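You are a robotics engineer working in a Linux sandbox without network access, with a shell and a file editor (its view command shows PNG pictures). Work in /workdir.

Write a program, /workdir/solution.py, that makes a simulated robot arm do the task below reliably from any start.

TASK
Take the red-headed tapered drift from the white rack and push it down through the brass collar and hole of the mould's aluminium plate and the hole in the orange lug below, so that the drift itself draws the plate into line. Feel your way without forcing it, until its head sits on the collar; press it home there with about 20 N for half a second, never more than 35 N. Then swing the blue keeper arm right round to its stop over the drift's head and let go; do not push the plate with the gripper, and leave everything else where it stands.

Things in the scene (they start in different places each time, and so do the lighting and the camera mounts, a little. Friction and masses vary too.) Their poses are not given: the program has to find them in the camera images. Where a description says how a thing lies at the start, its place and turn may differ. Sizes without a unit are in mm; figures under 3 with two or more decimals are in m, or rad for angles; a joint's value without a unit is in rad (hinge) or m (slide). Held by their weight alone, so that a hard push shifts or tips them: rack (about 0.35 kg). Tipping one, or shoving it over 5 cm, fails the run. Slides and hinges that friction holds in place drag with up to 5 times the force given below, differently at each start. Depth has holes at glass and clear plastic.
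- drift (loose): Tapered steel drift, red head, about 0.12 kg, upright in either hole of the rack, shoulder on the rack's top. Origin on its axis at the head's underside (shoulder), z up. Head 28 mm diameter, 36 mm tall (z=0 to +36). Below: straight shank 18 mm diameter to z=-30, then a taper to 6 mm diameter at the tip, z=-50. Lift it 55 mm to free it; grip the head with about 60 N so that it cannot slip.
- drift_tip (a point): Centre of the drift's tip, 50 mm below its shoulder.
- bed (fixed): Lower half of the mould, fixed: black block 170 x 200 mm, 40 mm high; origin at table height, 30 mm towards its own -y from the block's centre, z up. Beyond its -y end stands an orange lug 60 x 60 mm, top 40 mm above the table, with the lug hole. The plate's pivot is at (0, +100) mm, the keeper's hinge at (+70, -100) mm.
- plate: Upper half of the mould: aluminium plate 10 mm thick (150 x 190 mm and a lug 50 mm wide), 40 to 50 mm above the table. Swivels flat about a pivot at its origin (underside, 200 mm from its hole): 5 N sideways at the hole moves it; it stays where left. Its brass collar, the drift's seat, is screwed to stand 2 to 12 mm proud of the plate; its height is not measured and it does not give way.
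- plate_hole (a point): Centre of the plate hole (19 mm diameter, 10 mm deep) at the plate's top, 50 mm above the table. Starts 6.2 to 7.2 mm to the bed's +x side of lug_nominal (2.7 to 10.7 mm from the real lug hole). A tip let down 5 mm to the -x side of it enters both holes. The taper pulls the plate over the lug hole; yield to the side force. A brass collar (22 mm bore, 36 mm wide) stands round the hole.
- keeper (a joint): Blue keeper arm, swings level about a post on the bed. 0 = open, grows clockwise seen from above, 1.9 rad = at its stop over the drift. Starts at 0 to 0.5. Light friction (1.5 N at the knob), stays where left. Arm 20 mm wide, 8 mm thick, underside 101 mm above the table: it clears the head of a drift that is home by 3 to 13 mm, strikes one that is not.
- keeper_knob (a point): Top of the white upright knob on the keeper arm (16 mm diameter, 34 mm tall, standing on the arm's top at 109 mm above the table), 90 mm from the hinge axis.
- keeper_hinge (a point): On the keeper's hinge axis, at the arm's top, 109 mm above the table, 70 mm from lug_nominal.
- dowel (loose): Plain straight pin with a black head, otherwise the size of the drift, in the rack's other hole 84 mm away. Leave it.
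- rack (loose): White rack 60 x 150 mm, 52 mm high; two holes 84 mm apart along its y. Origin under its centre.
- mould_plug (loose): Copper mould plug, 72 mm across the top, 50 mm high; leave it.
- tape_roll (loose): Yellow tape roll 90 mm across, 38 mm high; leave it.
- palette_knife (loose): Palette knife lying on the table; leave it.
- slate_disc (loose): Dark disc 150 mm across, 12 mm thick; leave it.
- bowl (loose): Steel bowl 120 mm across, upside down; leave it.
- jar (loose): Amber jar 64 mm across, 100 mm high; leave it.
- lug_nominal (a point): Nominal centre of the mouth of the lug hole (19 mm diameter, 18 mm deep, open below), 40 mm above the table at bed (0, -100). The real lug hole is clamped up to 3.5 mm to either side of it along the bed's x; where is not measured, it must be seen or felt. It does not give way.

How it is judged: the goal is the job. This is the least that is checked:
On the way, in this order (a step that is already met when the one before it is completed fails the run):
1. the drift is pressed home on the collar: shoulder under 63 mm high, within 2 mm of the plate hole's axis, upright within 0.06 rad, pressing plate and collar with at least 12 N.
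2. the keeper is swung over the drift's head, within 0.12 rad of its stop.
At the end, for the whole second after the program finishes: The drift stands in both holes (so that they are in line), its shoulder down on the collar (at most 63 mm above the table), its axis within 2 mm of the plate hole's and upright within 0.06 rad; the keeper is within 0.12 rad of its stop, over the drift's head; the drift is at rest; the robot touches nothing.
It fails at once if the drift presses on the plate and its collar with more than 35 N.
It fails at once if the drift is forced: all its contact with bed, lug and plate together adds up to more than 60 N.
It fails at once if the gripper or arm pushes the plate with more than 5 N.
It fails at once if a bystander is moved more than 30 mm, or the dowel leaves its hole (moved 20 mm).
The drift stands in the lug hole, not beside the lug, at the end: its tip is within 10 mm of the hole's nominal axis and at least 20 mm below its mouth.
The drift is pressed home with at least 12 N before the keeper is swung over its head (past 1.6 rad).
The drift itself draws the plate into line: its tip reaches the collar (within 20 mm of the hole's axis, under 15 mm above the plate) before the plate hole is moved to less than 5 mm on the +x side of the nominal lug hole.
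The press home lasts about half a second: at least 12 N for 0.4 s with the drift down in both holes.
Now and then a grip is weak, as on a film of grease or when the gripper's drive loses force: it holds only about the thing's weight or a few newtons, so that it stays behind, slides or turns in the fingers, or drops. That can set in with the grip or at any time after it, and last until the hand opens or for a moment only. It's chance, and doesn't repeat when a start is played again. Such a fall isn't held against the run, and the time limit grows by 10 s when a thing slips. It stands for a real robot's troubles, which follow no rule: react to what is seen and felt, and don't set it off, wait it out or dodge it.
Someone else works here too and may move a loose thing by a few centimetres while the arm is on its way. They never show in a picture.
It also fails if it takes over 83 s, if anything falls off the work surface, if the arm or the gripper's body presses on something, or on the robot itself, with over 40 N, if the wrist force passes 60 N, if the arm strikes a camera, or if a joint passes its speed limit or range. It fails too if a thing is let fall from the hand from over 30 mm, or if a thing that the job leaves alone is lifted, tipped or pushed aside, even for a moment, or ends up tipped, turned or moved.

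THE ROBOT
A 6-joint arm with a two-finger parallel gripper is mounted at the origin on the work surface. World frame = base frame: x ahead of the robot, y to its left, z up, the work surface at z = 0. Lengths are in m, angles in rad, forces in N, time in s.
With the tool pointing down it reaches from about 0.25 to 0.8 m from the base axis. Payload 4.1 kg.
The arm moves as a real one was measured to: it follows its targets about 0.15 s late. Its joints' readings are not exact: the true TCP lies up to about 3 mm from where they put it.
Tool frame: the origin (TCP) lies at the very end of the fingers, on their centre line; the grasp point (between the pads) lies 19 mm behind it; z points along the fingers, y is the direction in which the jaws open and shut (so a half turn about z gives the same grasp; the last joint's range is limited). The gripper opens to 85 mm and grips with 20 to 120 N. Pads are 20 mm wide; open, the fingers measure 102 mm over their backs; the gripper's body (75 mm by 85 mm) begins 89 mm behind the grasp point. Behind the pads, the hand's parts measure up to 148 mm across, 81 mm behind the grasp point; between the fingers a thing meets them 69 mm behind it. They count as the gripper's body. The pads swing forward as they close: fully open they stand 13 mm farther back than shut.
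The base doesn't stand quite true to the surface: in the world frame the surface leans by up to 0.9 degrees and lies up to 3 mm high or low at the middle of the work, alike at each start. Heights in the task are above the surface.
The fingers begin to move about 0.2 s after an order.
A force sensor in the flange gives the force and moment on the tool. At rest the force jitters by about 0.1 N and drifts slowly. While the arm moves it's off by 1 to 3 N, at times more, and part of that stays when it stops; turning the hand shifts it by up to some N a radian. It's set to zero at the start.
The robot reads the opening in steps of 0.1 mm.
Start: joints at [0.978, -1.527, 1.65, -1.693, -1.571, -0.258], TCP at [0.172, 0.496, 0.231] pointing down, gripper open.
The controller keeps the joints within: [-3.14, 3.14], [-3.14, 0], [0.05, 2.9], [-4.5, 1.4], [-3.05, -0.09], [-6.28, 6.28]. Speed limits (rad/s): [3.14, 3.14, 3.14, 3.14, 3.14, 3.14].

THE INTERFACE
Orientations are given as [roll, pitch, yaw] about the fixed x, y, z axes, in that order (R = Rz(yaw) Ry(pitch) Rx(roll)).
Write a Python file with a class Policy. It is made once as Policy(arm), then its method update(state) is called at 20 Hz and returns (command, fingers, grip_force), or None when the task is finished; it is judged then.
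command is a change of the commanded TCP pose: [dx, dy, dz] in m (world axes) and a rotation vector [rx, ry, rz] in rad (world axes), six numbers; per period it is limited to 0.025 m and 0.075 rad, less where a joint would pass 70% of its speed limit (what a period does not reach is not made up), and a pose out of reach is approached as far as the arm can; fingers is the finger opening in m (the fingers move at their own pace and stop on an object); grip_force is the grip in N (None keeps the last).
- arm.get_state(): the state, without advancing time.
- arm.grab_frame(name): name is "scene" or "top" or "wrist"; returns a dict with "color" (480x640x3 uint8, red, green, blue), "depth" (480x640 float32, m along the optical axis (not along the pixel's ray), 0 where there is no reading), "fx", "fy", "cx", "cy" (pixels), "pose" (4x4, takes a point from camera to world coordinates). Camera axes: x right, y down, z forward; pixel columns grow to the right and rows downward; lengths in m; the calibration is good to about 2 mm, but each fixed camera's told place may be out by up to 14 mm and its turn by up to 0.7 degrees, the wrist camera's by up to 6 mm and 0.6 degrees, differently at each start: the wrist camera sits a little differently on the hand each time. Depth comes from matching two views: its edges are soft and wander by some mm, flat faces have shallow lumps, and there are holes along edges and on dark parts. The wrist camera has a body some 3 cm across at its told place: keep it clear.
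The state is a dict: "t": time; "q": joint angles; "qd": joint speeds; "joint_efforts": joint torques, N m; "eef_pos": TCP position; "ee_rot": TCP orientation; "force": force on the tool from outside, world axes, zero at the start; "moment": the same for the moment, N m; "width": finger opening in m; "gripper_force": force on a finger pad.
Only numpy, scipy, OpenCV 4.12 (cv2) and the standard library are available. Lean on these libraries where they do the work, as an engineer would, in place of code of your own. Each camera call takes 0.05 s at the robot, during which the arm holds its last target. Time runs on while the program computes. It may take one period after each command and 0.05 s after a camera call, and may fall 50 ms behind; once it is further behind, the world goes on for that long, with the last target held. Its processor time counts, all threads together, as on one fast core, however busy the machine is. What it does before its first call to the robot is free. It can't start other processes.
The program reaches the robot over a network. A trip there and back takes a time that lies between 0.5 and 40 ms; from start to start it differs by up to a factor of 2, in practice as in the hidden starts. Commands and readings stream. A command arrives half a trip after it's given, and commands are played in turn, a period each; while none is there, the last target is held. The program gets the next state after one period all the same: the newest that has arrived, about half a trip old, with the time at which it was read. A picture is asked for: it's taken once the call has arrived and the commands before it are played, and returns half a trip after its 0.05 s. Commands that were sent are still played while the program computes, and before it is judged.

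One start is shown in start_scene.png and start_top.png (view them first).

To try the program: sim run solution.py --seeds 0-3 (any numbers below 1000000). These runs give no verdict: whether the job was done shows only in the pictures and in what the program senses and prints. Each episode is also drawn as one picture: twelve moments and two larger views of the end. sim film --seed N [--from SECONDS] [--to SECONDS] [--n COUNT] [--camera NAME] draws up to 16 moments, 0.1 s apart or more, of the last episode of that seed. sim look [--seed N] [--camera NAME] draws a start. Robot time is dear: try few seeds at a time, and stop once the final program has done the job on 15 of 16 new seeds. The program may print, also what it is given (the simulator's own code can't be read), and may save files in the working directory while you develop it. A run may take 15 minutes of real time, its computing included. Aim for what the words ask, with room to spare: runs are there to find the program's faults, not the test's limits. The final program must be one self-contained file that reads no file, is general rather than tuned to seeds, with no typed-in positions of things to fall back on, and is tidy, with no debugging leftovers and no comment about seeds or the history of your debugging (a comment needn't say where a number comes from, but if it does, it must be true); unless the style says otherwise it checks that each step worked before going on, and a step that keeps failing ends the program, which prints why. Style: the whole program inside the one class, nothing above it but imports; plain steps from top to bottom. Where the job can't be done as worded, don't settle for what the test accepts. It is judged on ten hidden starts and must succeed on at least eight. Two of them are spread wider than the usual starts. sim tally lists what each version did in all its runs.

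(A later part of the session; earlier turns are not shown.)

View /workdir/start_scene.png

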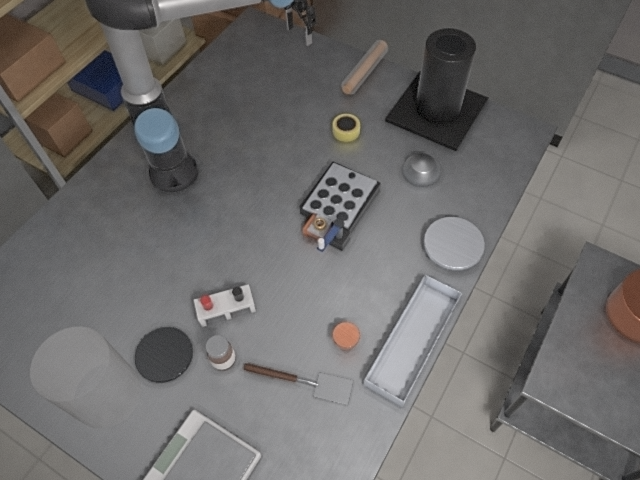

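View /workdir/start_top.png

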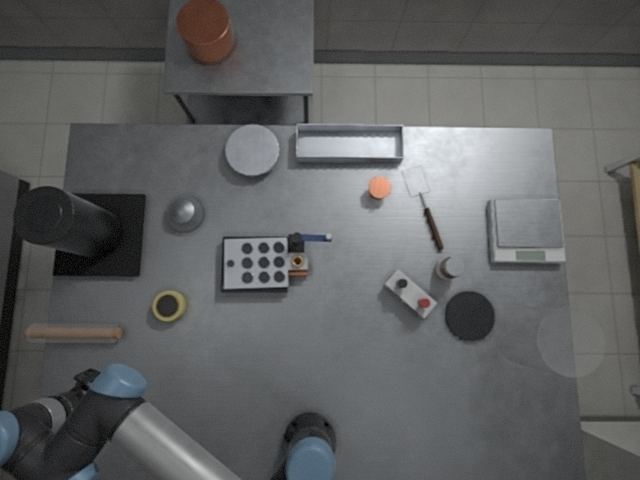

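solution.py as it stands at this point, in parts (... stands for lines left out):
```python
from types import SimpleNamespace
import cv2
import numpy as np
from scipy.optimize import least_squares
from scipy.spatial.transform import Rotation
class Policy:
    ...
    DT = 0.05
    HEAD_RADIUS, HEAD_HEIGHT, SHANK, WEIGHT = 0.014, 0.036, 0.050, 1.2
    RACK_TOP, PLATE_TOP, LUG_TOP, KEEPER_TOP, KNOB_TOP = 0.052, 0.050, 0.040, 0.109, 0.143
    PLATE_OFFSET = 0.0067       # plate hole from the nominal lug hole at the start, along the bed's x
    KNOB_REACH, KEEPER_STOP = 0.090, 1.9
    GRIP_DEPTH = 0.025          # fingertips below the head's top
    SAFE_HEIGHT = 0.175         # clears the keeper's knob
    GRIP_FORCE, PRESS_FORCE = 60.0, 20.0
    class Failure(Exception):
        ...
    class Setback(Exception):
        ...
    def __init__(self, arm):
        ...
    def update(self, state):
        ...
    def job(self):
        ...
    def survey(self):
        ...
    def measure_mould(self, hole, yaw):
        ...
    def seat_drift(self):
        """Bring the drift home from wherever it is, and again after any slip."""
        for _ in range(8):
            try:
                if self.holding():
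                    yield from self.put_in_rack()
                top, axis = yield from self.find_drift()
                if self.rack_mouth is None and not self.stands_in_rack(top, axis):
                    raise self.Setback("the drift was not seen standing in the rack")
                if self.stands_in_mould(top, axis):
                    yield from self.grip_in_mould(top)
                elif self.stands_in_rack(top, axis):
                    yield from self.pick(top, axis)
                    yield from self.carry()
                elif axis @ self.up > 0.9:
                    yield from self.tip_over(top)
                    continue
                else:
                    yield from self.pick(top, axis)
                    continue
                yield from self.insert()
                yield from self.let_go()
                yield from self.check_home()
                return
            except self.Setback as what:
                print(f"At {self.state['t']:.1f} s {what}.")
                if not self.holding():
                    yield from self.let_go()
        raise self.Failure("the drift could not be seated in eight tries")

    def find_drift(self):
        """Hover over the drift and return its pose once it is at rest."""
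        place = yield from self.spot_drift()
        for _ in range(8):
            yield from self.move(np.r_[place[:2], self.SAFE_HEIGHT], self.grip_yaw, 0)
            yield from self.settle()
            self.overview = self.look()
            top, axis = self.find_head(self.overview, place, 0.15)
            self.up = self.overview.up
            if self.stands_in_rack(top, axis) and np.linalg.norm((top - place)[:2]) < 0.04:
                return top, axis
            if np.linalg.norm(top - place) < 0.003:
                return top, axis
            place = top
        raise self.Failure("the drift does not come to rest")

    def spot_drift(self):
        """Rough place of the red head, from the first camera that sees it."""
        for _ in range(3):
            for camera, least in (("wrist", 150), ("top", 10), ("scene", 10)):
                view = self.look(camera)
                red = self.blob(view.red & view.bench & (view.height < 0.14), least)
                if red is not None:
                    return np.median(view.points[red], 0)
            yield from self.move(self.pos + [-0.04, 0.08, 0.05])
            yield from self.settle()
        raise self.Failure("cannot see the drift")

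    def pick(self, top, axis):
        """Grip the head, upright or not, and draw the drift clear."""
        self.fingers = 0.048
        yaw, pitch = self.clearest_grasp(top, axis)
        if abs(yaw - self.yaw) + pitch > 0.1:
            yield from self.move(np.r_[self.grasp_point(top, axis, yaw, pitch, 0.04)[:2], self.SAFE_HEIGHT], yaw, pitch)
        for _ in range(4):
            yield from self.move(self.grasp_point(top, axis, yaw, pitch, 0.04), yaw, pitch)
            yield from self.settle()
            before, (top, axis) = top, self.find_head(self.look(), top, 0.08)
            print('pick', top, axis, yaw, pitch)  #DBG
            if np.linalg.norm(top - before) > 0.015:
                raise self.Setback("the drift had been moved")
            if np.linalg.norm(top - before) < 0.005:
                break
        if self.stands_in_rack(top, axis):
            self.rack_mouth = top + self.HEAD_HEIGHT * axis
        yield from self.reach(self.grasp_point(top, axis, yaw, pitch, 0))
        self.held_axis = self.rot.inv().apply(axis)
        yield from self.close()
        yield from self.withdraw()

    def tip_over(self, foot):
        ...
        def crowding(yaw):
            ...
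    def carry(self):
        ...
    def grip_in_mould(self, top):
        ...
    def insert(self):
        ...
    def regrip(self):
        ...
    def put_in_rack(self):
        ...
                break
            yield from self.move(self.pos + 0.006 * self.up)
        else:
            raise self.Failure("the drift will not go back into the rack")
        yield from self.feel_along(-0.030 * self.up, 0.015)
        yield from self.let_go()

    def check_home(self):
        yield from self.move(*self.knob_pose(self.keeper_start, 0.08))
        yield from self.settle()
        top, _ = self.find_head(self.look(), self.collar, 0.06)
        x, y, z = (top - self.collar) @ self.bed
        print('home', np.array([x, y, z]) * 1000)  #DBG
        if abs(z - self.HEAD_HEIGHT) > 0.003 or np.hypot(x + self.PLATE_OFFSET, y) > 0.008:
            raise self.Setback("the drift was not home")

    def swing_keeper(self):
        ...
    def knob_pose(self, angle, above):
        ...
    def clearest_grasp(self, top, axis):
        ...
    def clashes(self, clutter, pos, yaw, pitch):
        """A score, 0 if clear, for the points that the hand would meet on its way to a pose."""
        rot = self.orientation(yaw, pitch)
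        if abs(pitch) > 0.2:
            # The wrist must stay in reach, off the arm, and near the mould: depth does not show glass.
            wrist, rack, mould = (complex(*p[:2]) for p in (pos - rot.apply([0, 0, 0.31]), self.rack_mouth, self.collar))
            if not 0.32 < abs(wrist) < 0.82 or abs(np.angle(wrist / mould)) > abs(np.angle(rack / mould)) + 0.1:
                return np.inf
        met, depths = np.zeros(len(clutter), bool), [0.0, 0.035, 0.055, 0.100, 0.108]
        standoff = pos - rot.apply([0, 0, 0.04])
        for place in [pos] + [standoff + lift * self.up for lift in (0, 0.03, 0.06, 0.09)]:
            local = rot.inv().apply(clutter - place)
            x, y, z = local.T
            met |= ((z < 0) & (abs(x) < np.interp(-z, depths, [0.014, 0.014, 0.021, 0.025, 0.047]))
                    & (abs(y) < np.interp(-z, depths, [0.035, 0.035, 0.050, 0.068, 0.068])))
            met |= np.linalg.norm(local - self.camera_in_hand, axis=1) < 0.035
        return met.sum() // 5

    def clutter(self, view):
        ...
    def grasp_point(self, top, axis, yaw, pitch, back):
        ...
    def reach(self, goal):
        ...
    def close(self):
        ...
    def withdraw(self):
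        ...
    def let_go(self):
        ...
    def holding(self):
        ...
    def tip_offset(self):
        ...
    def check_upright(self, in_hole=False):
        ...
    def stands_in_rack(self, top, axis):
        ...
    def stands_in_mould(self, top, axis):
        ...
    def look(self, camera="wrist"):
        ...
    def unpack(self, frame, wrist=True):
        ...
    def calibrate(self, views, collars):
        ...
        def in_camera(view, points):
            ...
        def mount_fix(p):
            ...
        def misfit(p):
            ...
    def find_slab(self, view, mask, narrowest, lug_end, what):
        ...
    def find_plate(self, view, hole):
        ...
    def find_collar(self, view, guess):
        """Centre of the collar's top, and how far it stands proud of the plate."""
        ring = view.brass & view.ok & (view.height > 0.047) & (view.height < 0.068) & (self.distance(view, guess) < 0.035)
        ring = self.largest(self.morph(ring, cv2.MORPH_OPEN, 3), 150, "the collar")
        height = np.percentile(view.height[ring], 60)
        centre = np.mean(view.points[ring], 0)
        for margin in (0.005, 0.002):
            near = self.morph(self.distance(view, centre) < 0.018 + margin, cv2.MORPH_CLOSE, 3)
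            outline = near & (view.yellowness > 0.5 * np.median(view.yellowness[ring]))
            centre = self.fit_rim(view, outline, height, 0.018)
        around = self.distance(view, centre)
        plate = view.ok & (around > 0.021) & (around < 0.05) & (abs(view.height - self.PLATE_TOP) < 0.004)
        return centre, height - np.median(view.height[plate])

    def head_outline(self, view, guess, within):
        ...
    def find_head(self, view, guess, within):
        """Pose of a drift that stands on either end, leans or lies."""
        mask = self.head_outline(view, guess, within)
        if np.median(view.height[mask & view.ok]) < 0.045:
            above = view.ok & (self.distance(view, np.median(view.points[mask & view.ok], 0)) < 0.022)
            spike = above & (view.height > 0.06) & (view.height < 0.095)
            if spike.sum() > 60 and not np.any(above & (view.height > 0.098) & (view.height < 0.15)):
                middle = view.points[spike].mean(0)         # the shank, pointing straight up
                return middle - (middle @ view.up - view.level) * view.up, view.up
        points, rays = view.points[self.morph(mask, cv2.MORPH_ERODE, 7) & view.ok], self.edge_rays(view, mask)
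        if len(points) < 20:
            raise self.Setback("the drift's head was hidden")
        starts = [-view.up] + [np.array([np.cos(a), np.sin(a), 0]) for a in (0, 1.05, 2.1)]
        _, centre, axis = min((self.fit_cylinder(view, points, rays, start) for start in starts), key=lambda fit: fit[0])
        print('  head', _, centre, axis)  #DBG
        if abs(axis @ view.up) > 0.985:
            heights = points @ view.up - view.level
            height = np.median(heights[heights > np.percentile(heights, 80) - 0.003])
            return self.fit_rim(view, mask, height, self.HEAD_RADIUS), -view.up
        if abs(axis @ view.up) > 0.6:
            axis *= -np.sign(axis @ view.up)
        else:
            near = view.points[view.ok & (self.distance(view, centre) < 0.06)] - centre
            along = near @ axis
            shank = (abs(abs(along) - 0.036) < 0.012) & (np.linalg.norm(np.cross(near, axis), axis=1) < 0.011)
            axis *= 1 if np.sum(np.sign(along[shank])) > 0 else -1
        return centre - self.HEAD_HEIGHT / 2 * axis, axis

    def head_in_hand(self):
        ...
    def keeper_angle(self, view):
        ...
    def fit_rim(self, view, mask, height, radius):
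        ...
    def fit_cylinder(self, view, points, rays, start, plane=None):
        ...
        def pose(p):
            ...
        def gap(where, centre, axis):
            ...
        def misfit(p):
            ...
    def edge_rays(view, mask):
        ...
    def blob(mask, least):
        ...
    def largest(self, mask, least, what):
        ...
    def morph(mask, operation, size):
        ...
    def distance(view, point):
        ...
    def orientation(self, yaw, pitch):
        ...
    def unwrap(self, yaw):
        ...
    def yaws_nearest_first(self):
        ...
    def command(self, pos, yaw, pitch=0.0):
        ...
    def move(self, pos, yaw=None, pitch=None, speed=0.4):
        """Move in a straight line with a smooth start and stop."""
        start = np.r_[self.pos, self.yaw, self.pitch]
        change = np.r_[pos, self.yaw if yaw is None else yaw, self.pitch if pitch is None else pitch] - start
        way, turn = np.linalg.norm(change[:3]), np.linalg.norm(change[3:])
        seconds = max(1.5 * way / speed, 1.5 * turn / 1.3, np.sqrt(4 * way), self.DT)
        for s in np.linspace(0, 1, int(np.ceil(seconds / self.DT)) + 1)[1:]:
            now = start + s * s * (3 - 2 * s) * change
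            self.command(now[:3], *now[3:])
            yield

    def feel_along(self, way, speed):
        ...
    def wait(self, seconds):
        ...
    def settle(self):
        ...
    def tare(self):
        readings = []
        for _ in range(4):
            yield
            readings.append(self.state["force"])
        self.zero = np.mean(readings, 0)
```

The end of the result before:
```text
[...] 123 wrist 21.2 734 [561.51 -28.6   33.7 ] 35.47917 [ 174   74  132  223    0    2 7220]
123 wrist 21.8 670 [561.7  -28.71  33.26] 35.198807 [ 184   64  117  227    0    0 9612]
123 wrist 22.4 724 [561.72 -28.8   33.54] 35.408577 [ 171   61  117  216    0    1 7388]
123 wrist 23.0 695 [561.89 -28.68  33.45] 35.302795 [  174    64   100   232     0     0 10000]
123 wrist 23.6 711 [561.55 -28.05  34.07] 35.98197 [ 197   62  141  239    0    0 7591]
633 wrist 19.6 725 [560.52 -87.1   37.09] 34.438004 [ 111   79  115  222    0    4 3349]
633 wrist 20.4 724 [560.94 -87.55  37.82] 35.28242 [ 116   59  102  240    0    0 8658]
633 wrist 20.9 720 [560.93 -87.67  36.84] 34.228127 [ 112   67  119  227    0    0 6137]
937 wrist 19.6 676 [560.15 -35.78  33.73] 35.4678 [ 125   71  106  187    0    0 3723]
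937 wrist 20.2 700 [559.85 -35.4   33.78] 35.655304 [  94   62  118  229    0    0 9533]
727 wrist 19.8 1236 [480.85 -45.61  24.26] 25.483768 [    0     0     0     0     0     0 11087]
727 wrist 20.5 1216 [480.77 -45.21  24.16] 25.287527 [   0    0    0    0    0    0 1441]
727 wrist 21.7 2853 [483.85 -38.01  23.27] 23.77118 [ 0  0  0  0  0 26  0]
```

```bash
cd /workdir; python3 - <<'E'
s=open('src.py').read()
def rep(a,b):
    global s
    assert s.count(a)==1,a
    s=s.replace(a,b)
rep("if spike.sum() > 60 and not np.any(above & (view.height > 0.098) & (view.height < 0.15)):","if spike.sum() > 80 + 2 * np.sum(above & (view.height > 0.098) & (view.height < 0.15)):")
rep("0.32 < abs(wrist)","0.35 < abs(wrist)")
rep("np.linalg.norm(change[:3]), np.linalg.norm(change[3:])","np.linalg.norm(change[:3]), np.hypot(change[3], 1.7 * change[4])")
rep('''            if self.stands_in_rack(top, axis) and np.linalg.norm((top - place)[:2]) < 0.04:
                return top, axis
            if np.linalg.norm(top - place) < 0.003:
                return top, axis
''','''            if np.linalg.norm(top - place) < (0.04 if self.stands_in_rack(top, axis) else 0.004):
                return top, axis
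''')
rep('''        for _ in range(4):
            yield from self.move(self.grasp_point''','''        for _ in range(3):
            yield from self.move(self.grasp_point''')
rep('''        raise self.Failure("the drift does not come to rest")''','''        raise self.Failure("the drift does not come to rest, or is partly hidden")''')
rep('''        raise self.Failure("the drift could not be seated in eight tries")''','''        raise self.Failure("the drift could not be seated in eight tries")''')
rep('''        _, centre, axis = min((self.fit_cylinder(view, points, rays, start) for start in starts), key=lambda fit: fit[0])
''','''        fits = [self.fit_cylinder(view, points, rays, start) for start in starts]
        _, centre, axis = min(fits, key=lambda fit: fit[0])
''')
rep('''            along = near @ axis
''','''            along = near @ axis         # the tip is at the end where the shank shows
''')
rep('''    def check_home(self):
''','''    def check_home(self):
        """The head must stand on the collar, over the lug hole, or the keeper would strike it."""
''')
open('src.py','w').write(s)
E
grep -v '#DBG' src.py > solution.py; python3 -m pyflakes solution.py 2>/dev/null; awk 'length>120{print FILENAME": "FNR" "length}' solution.py; sed -n 1,400p solution.py
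```

```text
solution.py: 97 123
solution.py: 393 121
solution.py: 558 122
from types import SimpleNamespace

import cv2
import numpy as np
from scipy.optimize import least_squares
from scipy.spatial.transform import Rotation


class Policy:
    """Seats the tapered drift in the mould, presses it home and swings the keeper over it.

    Every step is a generator that yields once per control period.
    The hand's orientation is a yaw about the table's normal and a pitch about the jaws' axis.
    The drift's pose is the centre of its head's top and the unit axis from there to the tip.
    """

    DT = 0.05
    HEAD_RADIUS, HEAD_HEIGHT, SHANK, WEIGHT = 0.014, 0.036, 0.050, 1.2
    RACK_TOP, PLATE_TOP, LUG_TOP, KEEPER_TOP, KNOB_TOP = 0.052, 0.050, 0.040, 0.109, 0.143
    PLATE_OFFSET = 0.0067       # plate hole from the nominal lug hole at the start, along the bed's x
    KNOB_REACH, KEEPER_STOP = 0.090, 1.9
    GRIP_DEPTH = 0.025          # fingertips below the head's top
    SAFE_HEIGHT = 0.175         # clears the keeper's knob
    GRIP_FORCE, PRESS_FORCE = 60.0, 20.0

    class Failure(Exception):
        """The job cannot go on."""

    class Setback(Exception):
        """The drift is not where it should be: find it again and carry on from there."""

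    def __init__(self, arm):
        cv2.setNumThreads(1)
        self.arm = arm
        self.pos = self.rot = self.rack_mouth = None
        self.pitch, self.fingers = 0.0, 0.085
        self.up = np.array([0.0, 0.0, 1.0])
        self.mount_fix, self.depth_scale = np.eye(4), 1.0
        self.steps = self.job()

    def update(self, state):
        self.state = state
        if self.pos is None:
            self.pos, self.yaw = np.array(state["eef_pos"]), state["ee_rot"][2]
            self.rot = Rotation.from_euler("xyz", state["ee_rot"])
        pos, rot = self.pos.copy(), self.rot
        try:
            next(self.steps)
        except StopIteration:
            return None
        except self.Failure as why:
            print(f"Stopped: {why}.")
            return None
        return np.r_[self.pos - pos, (self.rot * rot.inv()).as_rotvec()], self.fingers, self.GRIP_FORCE

    # ---- The job

    def job(self):
        hole, yaw = self.survey()
        yield from self.measure_mould(hole, yaw)
        yield from self.seat_drift()
        yield from self.swing_keeper()
        print("Done: the drift is home and the keeper is over it.")

    def survey(self):
        """Rough place of the plate hole and turn of the mould, from the top camera."""
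        view = self.look("top")
        self.table_clutter = view.points[view.bench & (view.height > 0.02) & (view.height < 0.16)]
        keeper = view.blue & view.bench & (view.height > 0.08) & (view.height < 0.13)
        keeper = np.median(view.points[self.largest(keeper, 15, "the keeper")], 0)
        slab = view.bench & (abs(view.height - self.PLATE_TOP) < 0.02) & (self.distance(view, keeper) < 0.36)
        return self.find_slab(view, slab, 0.085, keeper, "the mould")

    def measure_mould(self, hole, yaw):
        """Look at the collar from three sides: this calibrates the wrist camera and places the mould."""
        views, collars = [], []
        for turn, above in ((0, 0.20), (np.pi / 2, 0.125), (np.pi, 0.125)):
            yield from self.move(hole + above * self.up, yaw + turn)
            yield from self.settle()
            views.append(self.look())
            if not collars:
                hole, yaw = self.find_plate(views[0], hole)
            hole, _ = self.find_collar(views[-1], hole)
            collars.append(hole)
        self.calibrate(views, collars)
        self.camera_in_hand = self.rot.inv().apply(views[-1].pose[:3, 3] - self.pos)

        views = [self.unpack(view.frame) for view in views]
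        collars, prouds = zip(*(self.find_collar(view, hole) for view in views))
        self.collar, self.proud = np.mean(collars, 0), np.mean(prouds)
        if np.ptp(collars, axis=0).max() > 0.004:
            raise self.Failure("the views of the collar disagree")
        self.up = np.mean([view.up for view in views], 0)
        self.bed_yaw = self.find_plate(views[0], self.collar)[1] - self.PLATE_OFFSET / 0.200
        self.bed = self.orientation(self.bed_yaw, 0).as_matrix() * [1, -1, -1]
        self.grip_yaw = self.bed_yaw + np.pi / 2     # the jaws centre the drift along the bed's x
        self.hinge = self.collar + self.bed @ [0.070 - self.PLATE_OFFSET, 0, self.KEEPER_TOP - self.PLATE_TOP - self.proud]
        self.keeper_start = self.keeper_angle(views[0])
        # Where the tip enters the plate hole and the lug hole, from the collar's first place in bed axes.
        self.plate_aim, self.lug_aim = np.array([-0.0035, 0.0]), np.array([-0.0055, 0.0])

    def seat_drift(self):
        """Bring the drift home from wherever it is, and again after any slip."""
        for _ in range(8):
            try:
                if self.holding():
                    yield from self.put_in_rack()
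                top, axis = yield from self.find_drift()
                if self.rack_mouth is None and not self.stands_in_rack(top, axis):
                    raise self.Setback("the drift was not seen standing in the rack")
                if self.stands_in_mould(top, axis):
                    yield from self.grip_in_mould(top)
                elif self.stands_in_rack(top, axis):
                    yield from self.pick(top, axis)
                    yield from self.carry()
                elif axis @ self.up > 0.9:
                    yield from self.tip_over(top)
                    continue
                else:
                    yield from self.pick(top, axis)
                    continue
                yield from self.insert()
                yield from self.let_go()
                yield from self.check_home()
                return
            except self.Setback as what:
                print(f"At {self.state['t']:.1f} s {what}.")
                if not self.holding():
                    yield from self.let_go()
        raise self.Failure("the drift could not be seated in eight tries")

    def find_drift(self):
        """Hover over the drift and return its pose once it is at rest."""
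        place = yield from self.spot_drift()
        for _ in range(8):
            yield from self.move(np.r_[place[:2], self.SAFE_HEIGHT], self.grip_yaw, 0)
            yield from self.settle()
            self.overview = self.look()
            top, axis = self.find_head(self.overview, place, 0.15)
            self.up = self.overview.up
            if np.linalg.norm(top - place) < (0.04 if self.stands_in_rack(top, axis) else 0.004):
                return top, axis
            place = top
        raise self.Failure("the drift does not come to rest, or is partly hidden")

    def spot_drift(self):
        """Rough place of the red head, from the first camera that sees it."""
        for _ in range(3):
            for camera, least in (("wrist", 150), ("top", 10), ("scene", 10)):
                view = self.look(camera)
                red = self.blob(view.red & view.bench & (view.height < 0.14), least)
                if red is not None:
                    return np.median(view.points[red], 0)
            yield from self.move(self.pos + [-0.04, 0.08, 0.05])
            yield from self.settle()
        raise self.Failure("cannot see the drift")

    def pick(self, top, axis):
        """Grip the head, upright or not, and draw the drift clear."""
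        self.fingers = 0.048
        yaw, pitch = self.clearest_grasp(top, axis)
        if abs(yaw - self.yaw) + pitch > 0.1:
            yield from self.move(np.r_[self.grasp_point(top, axis, yaw, pitch, 0.04)[:2], self.SAFE_HEIGHT], yaw, pitch)
        for _ in range(3):
            yield from self.move(self.grasp_point(top, axis, yaw, pitch, 0.04), yaw, pitch)
            yield from self.settle()
            before, (top, axis) = top, self.find_head(self.look(), top, 0.08)
            if np.linalg.norm(top - before) > 0.015:
                raise self.Setback("the drift had been moved")
            if np.linalg.norm(top - before) < 0.005:
                break
        if self.stands_in_rack(top, axis):
            self.rack_mouth = top + self.HEAD_HEIGHT * axis
        yield from self.reach(self.grasp_point(top, axis, yaw, pitch, 0))
        self.held_axis = self.rot.inv().apply(axis)
        yield from self.close()
        yield from self.withdraw()

    def tip_over(self, foot):
        """Nudge a drift that has landed on its head onto its side, towards the most open ground."""
        clutter = self.clutter(self.overview)
        clutter = clutter[np.linalg.norm((clutter - foot)[:, :2], axis=1) > 0.025]
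        level = foot + 0.068 * self.up

        def crowding(yaw):
            way = np.array([np.cos(yaw), np.sin(yaw), 0])
            hand = sum(self.clashes(clutter, level + step * way, yaw, 0) for step in (-0.035, 0, 0.025))
            return hand, np.sum(np.linalg.norm((clutter - foot - 0.06 * way)[:, :2], axis=1) < 0.07) // 50
        yaw = min(self.yaws_nearest_first(), key=crowding)
        if crowding(yaw)[0] > 4:
            raise self.Failure("the drift is where the hand cannot get at it")
        way = np.array([np.cos(yaw), np.sin(yaw), 0])
        self.fingers = 0.0
        yield from self.move(np.r_[(level - 0.035 * way)[:2], self.SAFE_HEIGHT], yaw, 0)
        yield from self.move(level - 0.035 * way)
        yield from self.move(level + 0.025 * way, speed=0.1)
        yield from self.let_go()

    def carry(self):
        """Bring the upright drift from over the rack to just over the collar."""
        self.check_upright()
        if self.held_top[2] > 0.004 - self.GRIP_DEPTH:
            raise self.Setback("the drift slid down in the fingers")
        self.up = self.bed[:, 2]
        yield from self.move(np.r_[self.pos[:2], self.SAFE_HEIGHT + self.SHANK])
        yield from self.move(np.r_[self.collar[:2], self.pos[2]], self.grip_yaw, 0)
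        for above in (0.025, 0.003):
            yield from self.move(self.collar + self.bed @ [*self.plate_aim, above] - self.tip_offset())
            yield from self.settle()
            self.check_upright()
        yield from self.tare()

    def grip_in_mould(self, top):
        """Take hold again of a drift that stands in the holes."""
        self.fingers = 0.048
        self.up = self.bed[:, 2]
        height = (top - self.collar) @ self.up
        yield from self.move(self.collar + self.bed @ [*self.lug_aim, height + 0.015], self.grip_yaw, 0)
        yield from self.settle()
        yield from self.reach(self.pos - (0.015 + self.GRIP_DEPTH) * self.up)
        self.held_axis = np.array([0.0, 0.0, 1.0])
        yield from self.close()
        self.check_upright(in_hole=True)
        self.zero = self.zero - self.WEIGHT * self.up

    def insert(self):
        """Feel the drift down through both holes, yielding sideways, and press it home."""
        plate, lug, seat = -self.proud, self.LUG_TOP - self.PLATE_TOP - self.proud, -self.SHANK
        depths, pressed, regrips, stalls = [], 0, 0, 0
        gripped_at = self.held_top[2]
        while pressed < 0.5 / self.DT:
            force = (self.state["force"] - self.zero) @ self.bed
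            tip = (self.state["eef_pos"] + self.tip_offset() - self.collar) @ self.bed
            target = (self.pos + self.tip_offset() - self.collar) @ self.bed
            at_seat, in_lug = tip[2] < seat + 0.004, tip[2] < lug - 0.002
            depths.append(tip[2])

            if at_seat:
                down = np.clip(0.00018 * (self.PRESS_FORCE + 1 - force[2]), -0.003, 0.0025)
            else:
                down = 0.007 * (1 - force[2] / 26) if in_lug else 0.005 * (1 - force[2] / 18)
            # The taper wedges against the lug: lean on the plate's side so that the lug carries less.
            side = force[:2] - [0.6 * max(force[2] - 3, 0) * (not at_seat), 0]
            side = 0.0003 * (side - np.clip(side, -1.0, 1.0))
            if in_lug:
                self.plate_aim, self.lug_aim = tip[:2], tip[:2]
            else:
                aim = self.lug_aim if tip[2] < plate - 0.001 else self.plate_aim
                side[0] = np.clip((aim[0] - target[0]) / self.DT, -0.003, 0.003)
            self.pos = self.pos + self.bed @ [*side, -down] * self.DT
            pressed = pressed + 1 if at_seat and force[2] > self.PRESS_FORCE - 2 else 0
            yield

            stalled = not at_seat and len(depths) > 20 and depths[-20] - tip[2] < 0.0003
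            if len(depths) % 10 == 0 or stalled or not self.holding():
                self.check_upright(in_hole=True)
            if abs(self.held_top[2] - gripped_at) > 0.002:
                regrips += 1
                if regrips > 5:
                    raise self.Failure("the drift keeps sliding in the fingers")
                if tip[2] < plate - 0.002:
                    yield from self.regrip()
                depths, pressed, gripped_at = [], 0, self.held_top[2]
            elif stalled:
                stalls += 1
                if stalls > 4:
                    raise self.Failure("the drift will not go down without forcing")
                print(f"At {self.state['t']:.1f} s the drift met an edge: easing off.")
                yield from self.move(self.pos + 0.003 * self.up, speed=0.02)
                if tip[2] > plate - 0.003:
                    self.plate_aim = self.plate_aim + [0.002, 0]
                elif not in_lug:
                    self.lug_aim = self.lug_aim - [0.0015, 0]
                depths = []
            elif tip[2] < seat - 0.004 or len(depths) > 25 / self.DT:
                raise self.Failure("the drift's head does not bear on the collar")
        yield from self.move(self.pos + (tip[2] - target[2] + 0.0003) * self.up)
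        yield from self.wait(0.15)

    def regrip(self):
        """Open the fingers just enough to keep the head between them, and grip it afresh."""
        print(f"At {self.state['t']:.1f} s the drift slid in the fingers: gripping again.")
        self.fingers = 0.034
        yield from self.wait(0.5)
        top, _ = self.head_in_hand()
        if top[2] > -0.003 or abs(top[0]) > 0.006:
            raise self.Setback("the drift left the fingers")
        yield from self.move(self.state["eef_pos"] - (top[2] + self.GRIP_DEPTH) * self.up, speed=0.04)
        yield from self.settle()
        yield from self.close()
        self.check_upright(in_hole=True)

    def put_in_rack(self):
        """Stand a drift that is held askew in its hole in the rack, to pick it squarely from there."""
        self.held_top, self.held_axis = self.head_in_hand()
        tip = self.pos + self.tip_offset()
        if np.linalg.norm((tip - self.collar)[:2]) < 0.02 and tip[2] < self.collar[2] + 0.005:
            yield from self.withdraw()
        pitch = -np.arctan2(self.held_axis[0], self.held_axis[2])
        if abs(pitch - self.pitch) > 0.1 or np.linalg.norm((tip - self.rack_mouth)[:2]) > 0.01:
            clutter = self.table_clutter[np.linalg.norm(self.table_clutter - self.rack_mouth, axis=1) > 0.07]
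            yaws = self.yaws_nearest_first() if abs(pitch) > 0.2 else [self.grip_yaw, *self.yaws_nearest_first()]
            clashes = [self.clashes(clutter, self.rack_mouth + 0.02 * self.up, yaw, pitch) for yaw in yaws]
            if min(clashes) > 1:
                raise self.Failure("there is no room to stand the drift in the rack")
            yaw = yaws[np.argmin(clashes)]
            yield from self.move(np.r_[self.pos[:2], self.SAFE_HEIGHT + self.SHANK])
            yield from self.move(np.r_[self.rack_mouth[:2], self.pos[2]], yaw, pitch)
            yield from self.settle()
            self.held_top, self.held_axis = self.head_in_hand()
        for shift in ((0, 0), (1, 0), (-1, 0), (0, 1), (0, -1)):
            yield from self.move(self.rack_mouth + 0.006 * np.r_[shift, 1] - self.tip_offset())
            yield from self.settle()
            yield from self.tare()
            if (yield from self.feel_along(-0.012 * self.up, 0.007)):
                break
            yield from self.move(self.pos + 0.006 * self.up)
        else:
            raise self.Failure("the drift will not go back into the rack")
        yield from self.feel_along(-0.030 * self.up, 0.015)
        yield from self.let_go()

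    def check_home(self):
        """The head must stand on the collar, over the lug hole, or the keeper would strike it."""
        yield from self.move(*self.knob_pose(self.keeper_start, 0.08))
        yield from self.settle()
        top, _ = self.find_head(self.look(), self.collar, 0.06)
        x, y, z = (top - self.collar) @ self.bed
        if abs(z - self.HEAD_HEIGHT) > 0.003 or np.hypot(x + self.PLATE_OFFSET, y) > 0.008:
            raise self.Setback("the drift was not home")

    def swing_keeper(self):
        """Push the knob round between the half-open fingers until the stop is felt."""
        for attempt in range(4):
            yield from self.settle()
            angle = self.keeper_angle(self.look())
            if angle > self.KEEPER_STOP - 0.06:
                return
            if attempt == 3:
                raise self.Failure("the keeper does not reach its stop")
            yield from self.move(*self.knob_pose(angle, 0.045))
            yield from self.move(*self.knob_pose(angle, 0.013), speed=0.1)
            self.fingers = 0.020
            yield from self.wait(0.4)
            yield from self.tare()
            drag = []
            while angle < self.KEEPER_STOP + 0.12:
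                near_stop = angle > self.KEEPER_STOP - 0.06
                push = self.rot.inv().apply(self.state["force"] - self.zero)[1]
                if abs(push) > 25 or (near_stop and push > np.median(drag[-8:]) + 4):
                    break
                drag.append(push)
                angle += (0.08 if near_stop else 0.55) * self.DT
                self.command(*self.knob_pose(angle, 0.013))
                yield
            yield from self.move(*self.knob_pose(angle - 0.03, 0.013))
            yield from self.let_go()
            yield from self.move(*self.knob_pose(angle, 0.08))

    def knob_pose(self, angle, above):
        """Hand position and yaw over the keeper's arm at the knob, the jaws across the arm."""
        left = self.KEEPER_STOP - angle
        arm = [-self.KNOB_REACH * np.cos(left), -self.KNOB_REACH * np.sin(left), above]
        return self.hinge + self.bed @ arm, self.bed_yaw + left

    # ---- Holding the drift

    def clearest_grasp(self, top, axis):
        """The yaw and pitch at which the hand stays clear of what stands round the drift."""
        lean = np.arccos(np.clip(-axis @ self.up, -1, 1))
        heading = np.arctan2(axis[1], axis[0])
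        ahead, behind = self.unwrap(heading), self.unwrap(heading + np.pi)
        if lean < 0.05:
            options = [(self.grip_yaw + turn, 0.0) for turn in (0, 0.5, -0.5, 1.0, -1.0, 1.57)]
        elif lean < 0.8:
            options = [(ahead, lean), (behind, -lean), (ahead, lean / 2), (ahead, 0.0)]
        else:       # lying: gripped at a slant, so that the hand can stand it up without lying flat itself
            options = [(ahead, 0.8), (behind, -0.6), (ahead, 0.6), (behind, -0.35), (ahead, 1.0)]
        clutter = self.clutter(self.overview)
        if lean > 0.8:
            clutter = np.vstack([clutter, self.table_clutter[np.linalg.norm(self.table_clutter - top, axis=1) > 0.08]])
        clutter = clutter[np.linalg.norm(np.cross(clutter - top, axis), axis=1) > self.HEAD_RADIUS + 0.008]
        clashes = [self.clashes(clutter, self.grasp_point(top, axis, *option, 0), *option) for option in options]
        if min(clashes) > 4:
            raise self.Failure("the drift is where the hand cannot get at it")
        return options[np.argmin(clashes)]

    def clashes(self, clutter, pos, yaw, pitch):
        """A score, 0 if clear, for the points that the hand would meet on its way to a pose."""
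        rot = self.orientation(yaw, pitch)
        if abs(pitch) > 0.2:
            # The wrist must stay in reach, off the arm, and near the mould: depth does not show glass.
            wrist, rack, mould = (complex(*p[:2]) for p in (pos - rot.apply([0, 0, 0.31]), self.rack_mouth, self.collar))
            if not 0.35 < abs(wrist) < 0.82 or abs(np.angle(wrist / mould)) > abs(np.angle(rack / mould)) + 0.1:
                return np.inf
        met, depths = np.zeros(len(clutter), bool), [0.0, 0.035, 0.055, 0.100, 0.108]
        standoff = pos - rot.apply([0, 0, 0.04])
        for place in [pos] + [standoff + lift * self.up for lift in (0, 0.03, 0.06, 0.09)]:
            local = rot.inv().apply(clutter - place)
            x, y, z = local.T
```

```bash
cd /workdir; python3 - <<'E'
s=open('src.py').read()
def rep(a,b):
    global s
    assert s.count(a)==1,a
    s=s.replace(a,b)
rep("abs(yaw - self.yaw) + pitch > 0.1","abs(yaw - self.yaw) + abs(pitch) > 0.1")
rep("""        self.hinge = self.collar + self.bed @ [0.070 - self.PLATE_OFFSET, 0, self.KEEPER_TOP - self.PLATE_TOP - self.proud]
""","""        rise = self.KEEPER_TOP - self.PLATE_TOP - self.proud
        self.hinge = self.collar + self.bed @ [0.070 - self.PLATE_OFFSET, 0, rise]
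""")
rep("""            wrist, rack, mould = (complex(*p[:2]) for p in (pos - rot.apply([0, 0, 0.31]), self.rack_mouth, self.collar))
""","""            places = pos - rot.apply([0, 0, 0.31]), self.rack_mouth, self.collar
            wrist, rack, mould = (complex(*place[:2]) for place in places)
""")
rep("""        ring = view.brass & view.ok & (view.height > 0.047) & (view.height < 0.068) & (self.distance(view, guess) < 0.035)
""","""        ring = view.brass & view.ok & (abs(view.height - 0.0575) < 0.0105) & (self.distance(view, guess) < 0.035)
""")
rep("Stand a drift that is held askew in its hole in the rack, to pick it squarely from there.","Stand a badly held drift back in the rack, to pick it squarely from there.")
open('src.py','w').write(s)
E
grep -v '#DBG' src.py > solution.py; sim run solution.py --seeds 100-107 | tee f1.txt
```

```text
seed 100: ran (43.0 s, 0.19 s of it while the program computed)
  peaks (forces smoothed over 0.04 s; joint_speed as a share of its limit): {'wrist_N': 18.93, 'joint_speed': 0.4}
  printed:
    Done: the drift is home and the keeper is over it.
seed 101: ran (42.87 s, 0.21 s of it while the program computed)
  peaks (forces smoothed over 0.04 s; joint_speed as a share of its limit): {'wrist_N': 19.07, 'joint_speed': 0.4}
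  printed:
    Done: the drift is home and the keeper is over it.
seed 102: ran (42.34 s, 0.29 s of it while the program computed)
  peaks (forces smoothed over 0.04 s; joint_speed as a share of its limit): {'wrist_N': 18.85, 'joint_speed': 0.41}
  printed:
    Done: the drift is home and the keeper is over it.
seed 103: ran (42.93 s, 0.23 s of it while the program computed)
  peaks (forces smoothed over 0.04 s; joint_speed as a share of its limit): {'wrist_N': 18.73, 'joint_speed': 0.42}
  printed:
    Done: the drift is home and the keeper is over it.
seed 104: ran (45.0 s, 0.22 s of it while the program computed)
  peaks (forces smoothed over 0.04 s; joint_speed as a share of its limit): {'wrist_N': 18.26, 'joint_speed': 0.41}
  printed:
    At 26.9 s the drift slid in the fingers: gripping again.
    Done: the drift is home and the keeper is over it.
seed 105: ran (42.42 s, 0.33 s of it while the program computed)
  peaks (forces smoothed over 0.04 s; joint_speed as a share of its limit): {'wrist_N': 19.03, 'joint_speed': 0.41}
  printed:
    Done: the drift is home and the keeper is over it.
seed 106: ran (43.08 s, 0.23 s of it while the program computed)
  peaks (forces smoothed over 0.04 s; joint_speed as a share of its limit): {'wrist_N': 17.93, 'joint_speed': 0.4}
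  printed:
    Done: the drift is home and the keeper is over it.
seed 107: ran (41.82 s, 0.06 s of it while the program computed)
  peaks (forces smoothed over 0.04 s; joint_speed as a share of its limit): {'wrist_N': 18.08, 'joint_speed': 0.4}
  printed:
    Done: the drift is home and the keeper is over it.
seed 100 drawn, picture: /workdir/pics/film_47_100.png
seed 101 drawn, picture: /workdir/pics/film_47_101.png
seed 102 drawn, picture: /workdir/pics/film_47_102.png
seed 103 drawn, picture: /workdir/pics/film_47_103.png
seed 104 drawn, picture: /workdir/pics/film_47_104.png
seed 105 drawn, picture: /workdir/pics/film_47_105.png
seed 106 drawn, picture: /workdir/pics/film_47_106.png
seed 107 drawn, picture: /workdir/pics/film_47_107.png
8 run
```

```bash
cd /workdir; sim run solution.py --seeds 108-115 | tee f2.txt | grep -v drawn; python3 - <<'E'
import cv2,numpy as np,re
fs=re.findall(r'picture: (\S+)',open('f1.txt').read()+open('f2.txt').read())
ims=[]
for f in fs:
    a=cv2.imread(f);w=a[675:,:600][90:330,60:420];t=a[675:,600:][130:330,130:430]
    ims.append(cv2.putText(np.vstack([w,cv2.resize(t,(360,240))]),f[-7:-4],(5,20),0,.7,(0,255,255),2))
for k in (0,1): cv2.imwrite(f'e{k}.png',np.vstack([np.hstack(ims[i:i+4]) for i in (8*k,8*k+4)]))
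E
```

View /workdir/e0.png

View /workdir/e1.png

```text
seed 108: ran (43.49 s, 0.24 s of it while the program computed)
  peaks (forces smoothed over 0.04 s; joint_speed as a share of its limit): {'wrist_N': 18.43, 'joint_speed': 0.4}
  printed:
    Done: the drift is home and the keeper is over it.
seed 109: ran (42.43 s, 0.07 s of it while the program computed)
  peaks (forces smoothed over 0.04 s; joint_speed as a share of its limit): {'wrist_N': 18.58, 'joint_speed': 0.4}
  printed:
    Done: the drift is home and the keeper is over it.
seed 110: ran (42.73 s, 0.23 s of it while the program computed)
  peaks (forces smoothed over 0.04 s; joint_speed as a share of its limit): {'wrist_N': 18.21, 'joint_speed': 0.41}
  printed:
    Done: the drift is home and the keeper is over it.
seed 111: ran (43.31 s, 0.29 s of it while the program computed)
  peaks (forces smoothed over 0.04 s; joint_speed as a share of its limit): {'wrist_N': 18.68, 'joint_speed': 0.4}
  printed:
    Done: the drift is home and the keeper is over it.
seed 112: ran (42.92 s, 0.23 s of it while the program computed)
  peaks (forces smoothed over 0.04 s; joint_speed as a share of its limit): {'wrist_N': 18.42, 'joint_speed': 0.42}
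  printed:
    Done: the drift is home and the keeper is over it.
seed 113: ran (42.78 s, 0.25 s of it while the program computed)
  peaks (forces smoothed over 0.04 s; joint_speed as a share of its limit): {'wrist_N': 18.7, 'joint_speed': 0.4}
  printed:
    Done: the drift is home and the keeper is over it.
seed 114: ran (43.83 s, 0.28 s of it while the program computed)
  peaks (forces smoothed over 0.04 s; joint_speed as a share of its limit): {'wrist_N': 18.62, 'joint_speed': 0.4}
  printed:
    Done: the drift is home and the keeper is over it.
seed 115: ran (42.37 s, 0.35 s of it while the program computed)
  peaks (forces smoothed over 0.04 s; joint_speed as a share of its limit): {'wrist_N': 18.57, 'joint_speed': 0.4}
  printed:
    Done: the drift is home and the keeper is over it.
8 run
```

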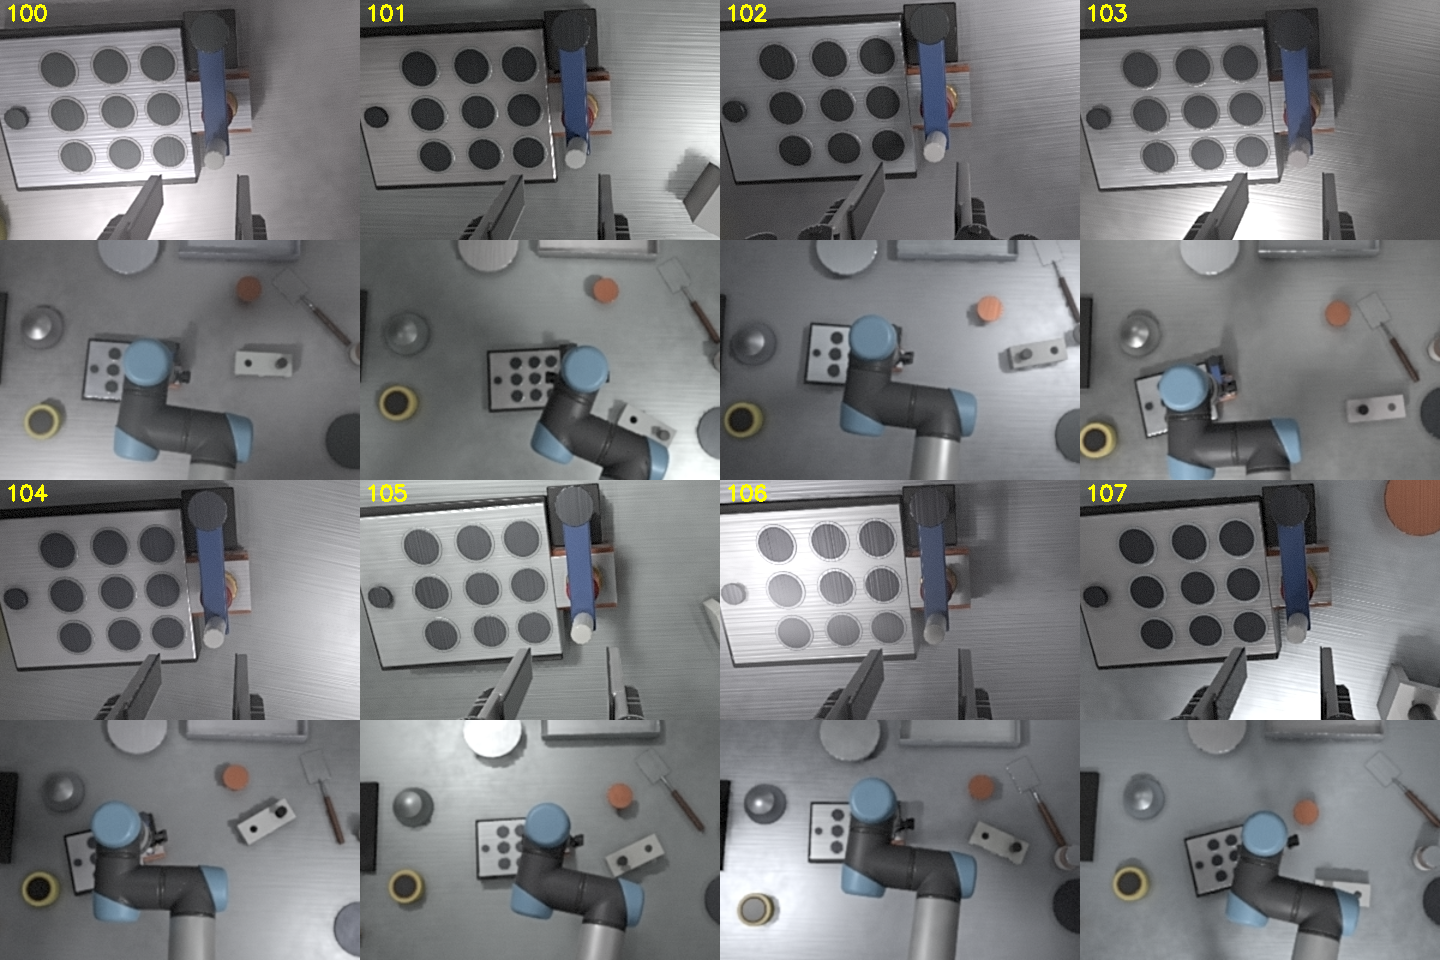

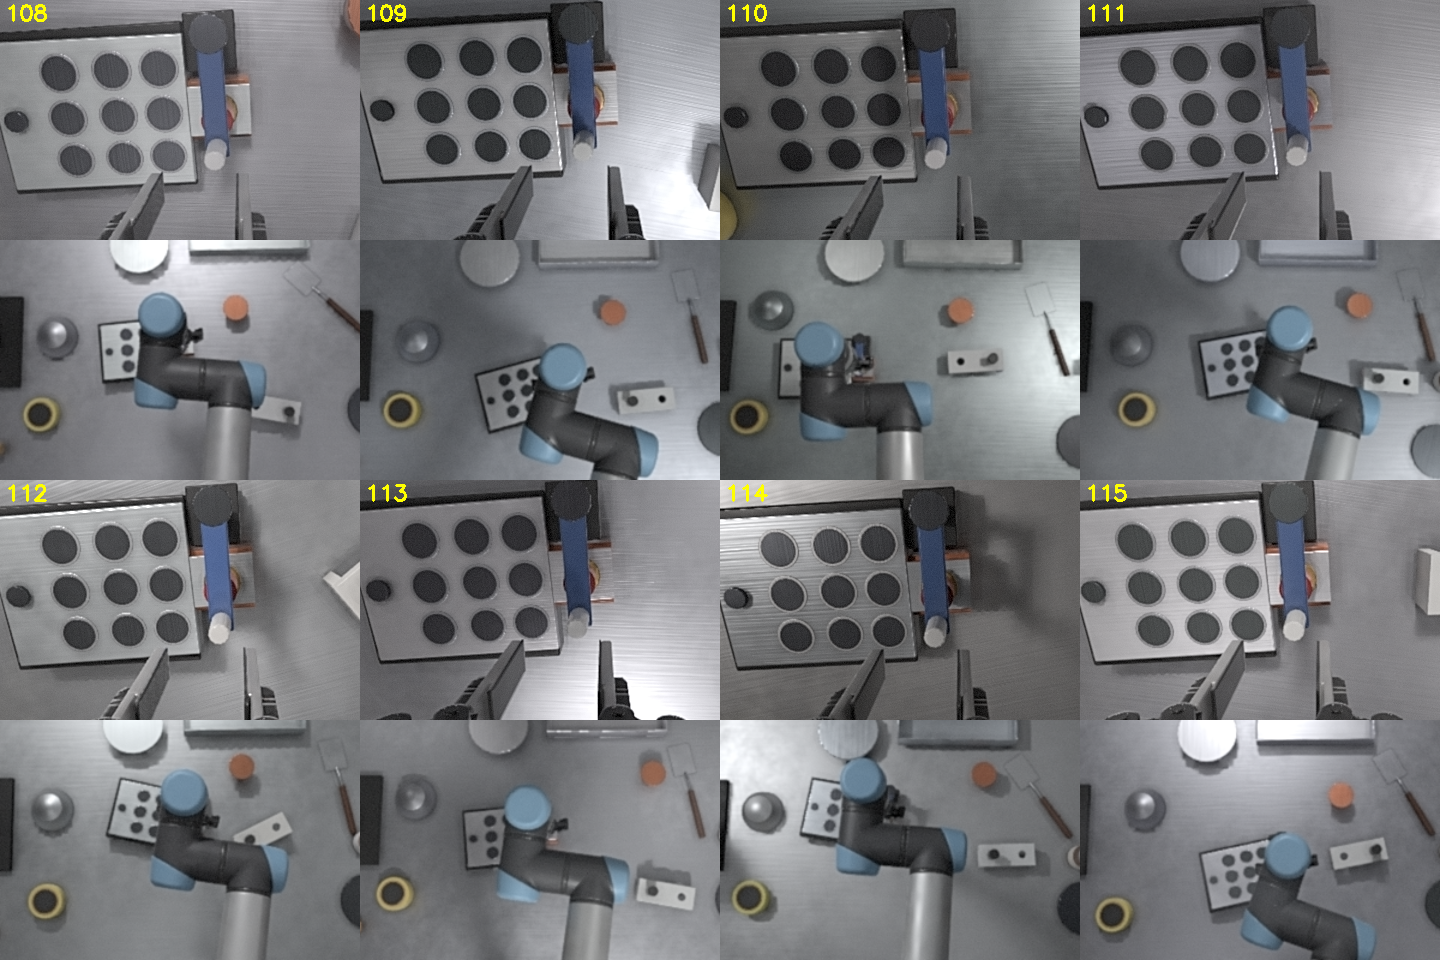

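```bash
cd /workdir; sim tally | tail -30; grep -nE "DBG|trace|seed|pickle|open\(" solution.py; grep -n "print(" solution.py; wc -l solution.py; mkdir -p dev && mv base.txt cap.py dev.py e1.py inj* L.py t.py t2.py v.py wrap.txt src.py o1.txt o2.txt f1.txt f2.txt m.png m2.png e0.png e1.png dev/; rm -rf d __pycache__; ls
```

```text
version 1, cap.py: 4 runs, on seeds 0-3; peak wrist force 0 N, highest fall 0 mm, largest shift of a thing to be left alone 0 mm
version 2, e1.py: 2 runs, on seeds 0-1; peak wrist force 1 N, highest fall 0 mm, largest shift of a thing to be left alone 0 mm
version 3, dev.py: 1 runs, on seeds 2; peak wrist force 21 N, highest fall 0 mm, largest shift of a thing to be left alone 0 mm
version 4, dev.py: 4 runs, on seeds 3-6; peak wrist force 21 N, highest fall 0 mm, largest shift of a thing to be left alone 0 mm
version 5, dev.py: 4 runs, on seeds 6-9; peak wrist force 18 N, highest fall 0 mm, largest shift of a thing to be left alone 0 mm
version 6, inj_a.py: 2 runs, on seeds 10-11; peak wrist force 67 N, highest fall 127 mm, largest shift of a thing to be left alone 2 mm
version 7, inj_b.py: 2 runs, on seeds 12-13; peak wrist force 18 N, highest fall 16 mm, largest shift of a thing to be left alone 0 mm
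version 8, dev.py: 12 runs, on seeds 14-25; peak wrist force 18 N, highest fall 30 mm, largest shift of a thing to be left alone 0 mm
version 9, inj_a.py: 4 runs, on seeds 11,26-28; peak wrist force 18 N, highest fall 140 mm, largest shift of a thing to be left alone 4 mm
version 10, inj_a.py: 4 runs, on seeds 11,26-28; peak wrist force 19 N, highest fall 127 mm, largest shift of a thing to be left alone 1 mm
version 11, solution.py as it stands: 16 runs, on seeds 100-115; peak wrist force 19 N, highest fall 0 mm, largest shift of a thing to be left alone 0 mm
52:            print(f"Stopped: {why}.")
63:        print("Done: the drift is home and the keeper is over it.")
128:                print(f"At {self.state['t']:.1f} s {what}.")
269:                print(f"At {self.state['t']:.1f} s the drift met an edge: easing off.")
283:        print(f"At {self.state['t']:.1f} s the drift slid in the fingers: gripping again.")
755 solution.py
dev
pics
solution.py
start_scene.png
start_top.png
```

```bash
cd /workdir; sim film --seed 19 --from 14.9 --to 16.1 --n 12 --camera wrist; cp $(ls -t pics/part_*_19.png | head -1) dev/s19.png
```

View /workdir/dev/s19.png

```text
picture: /workdir/pics/part_3_19.png
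```

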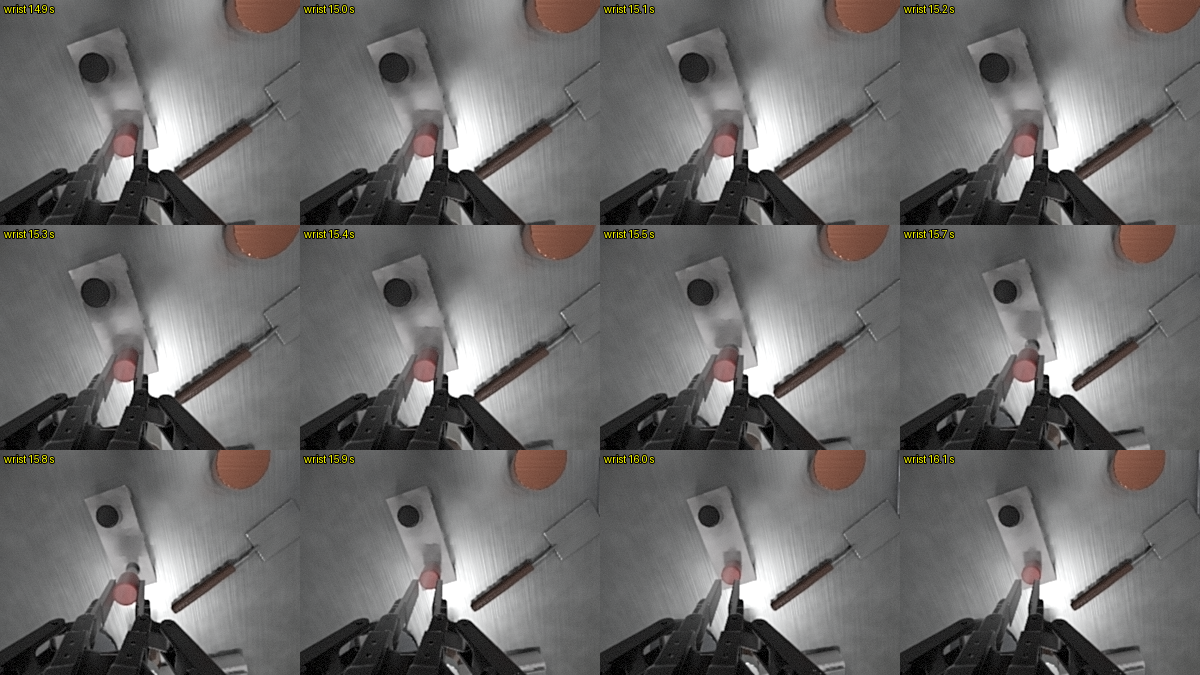

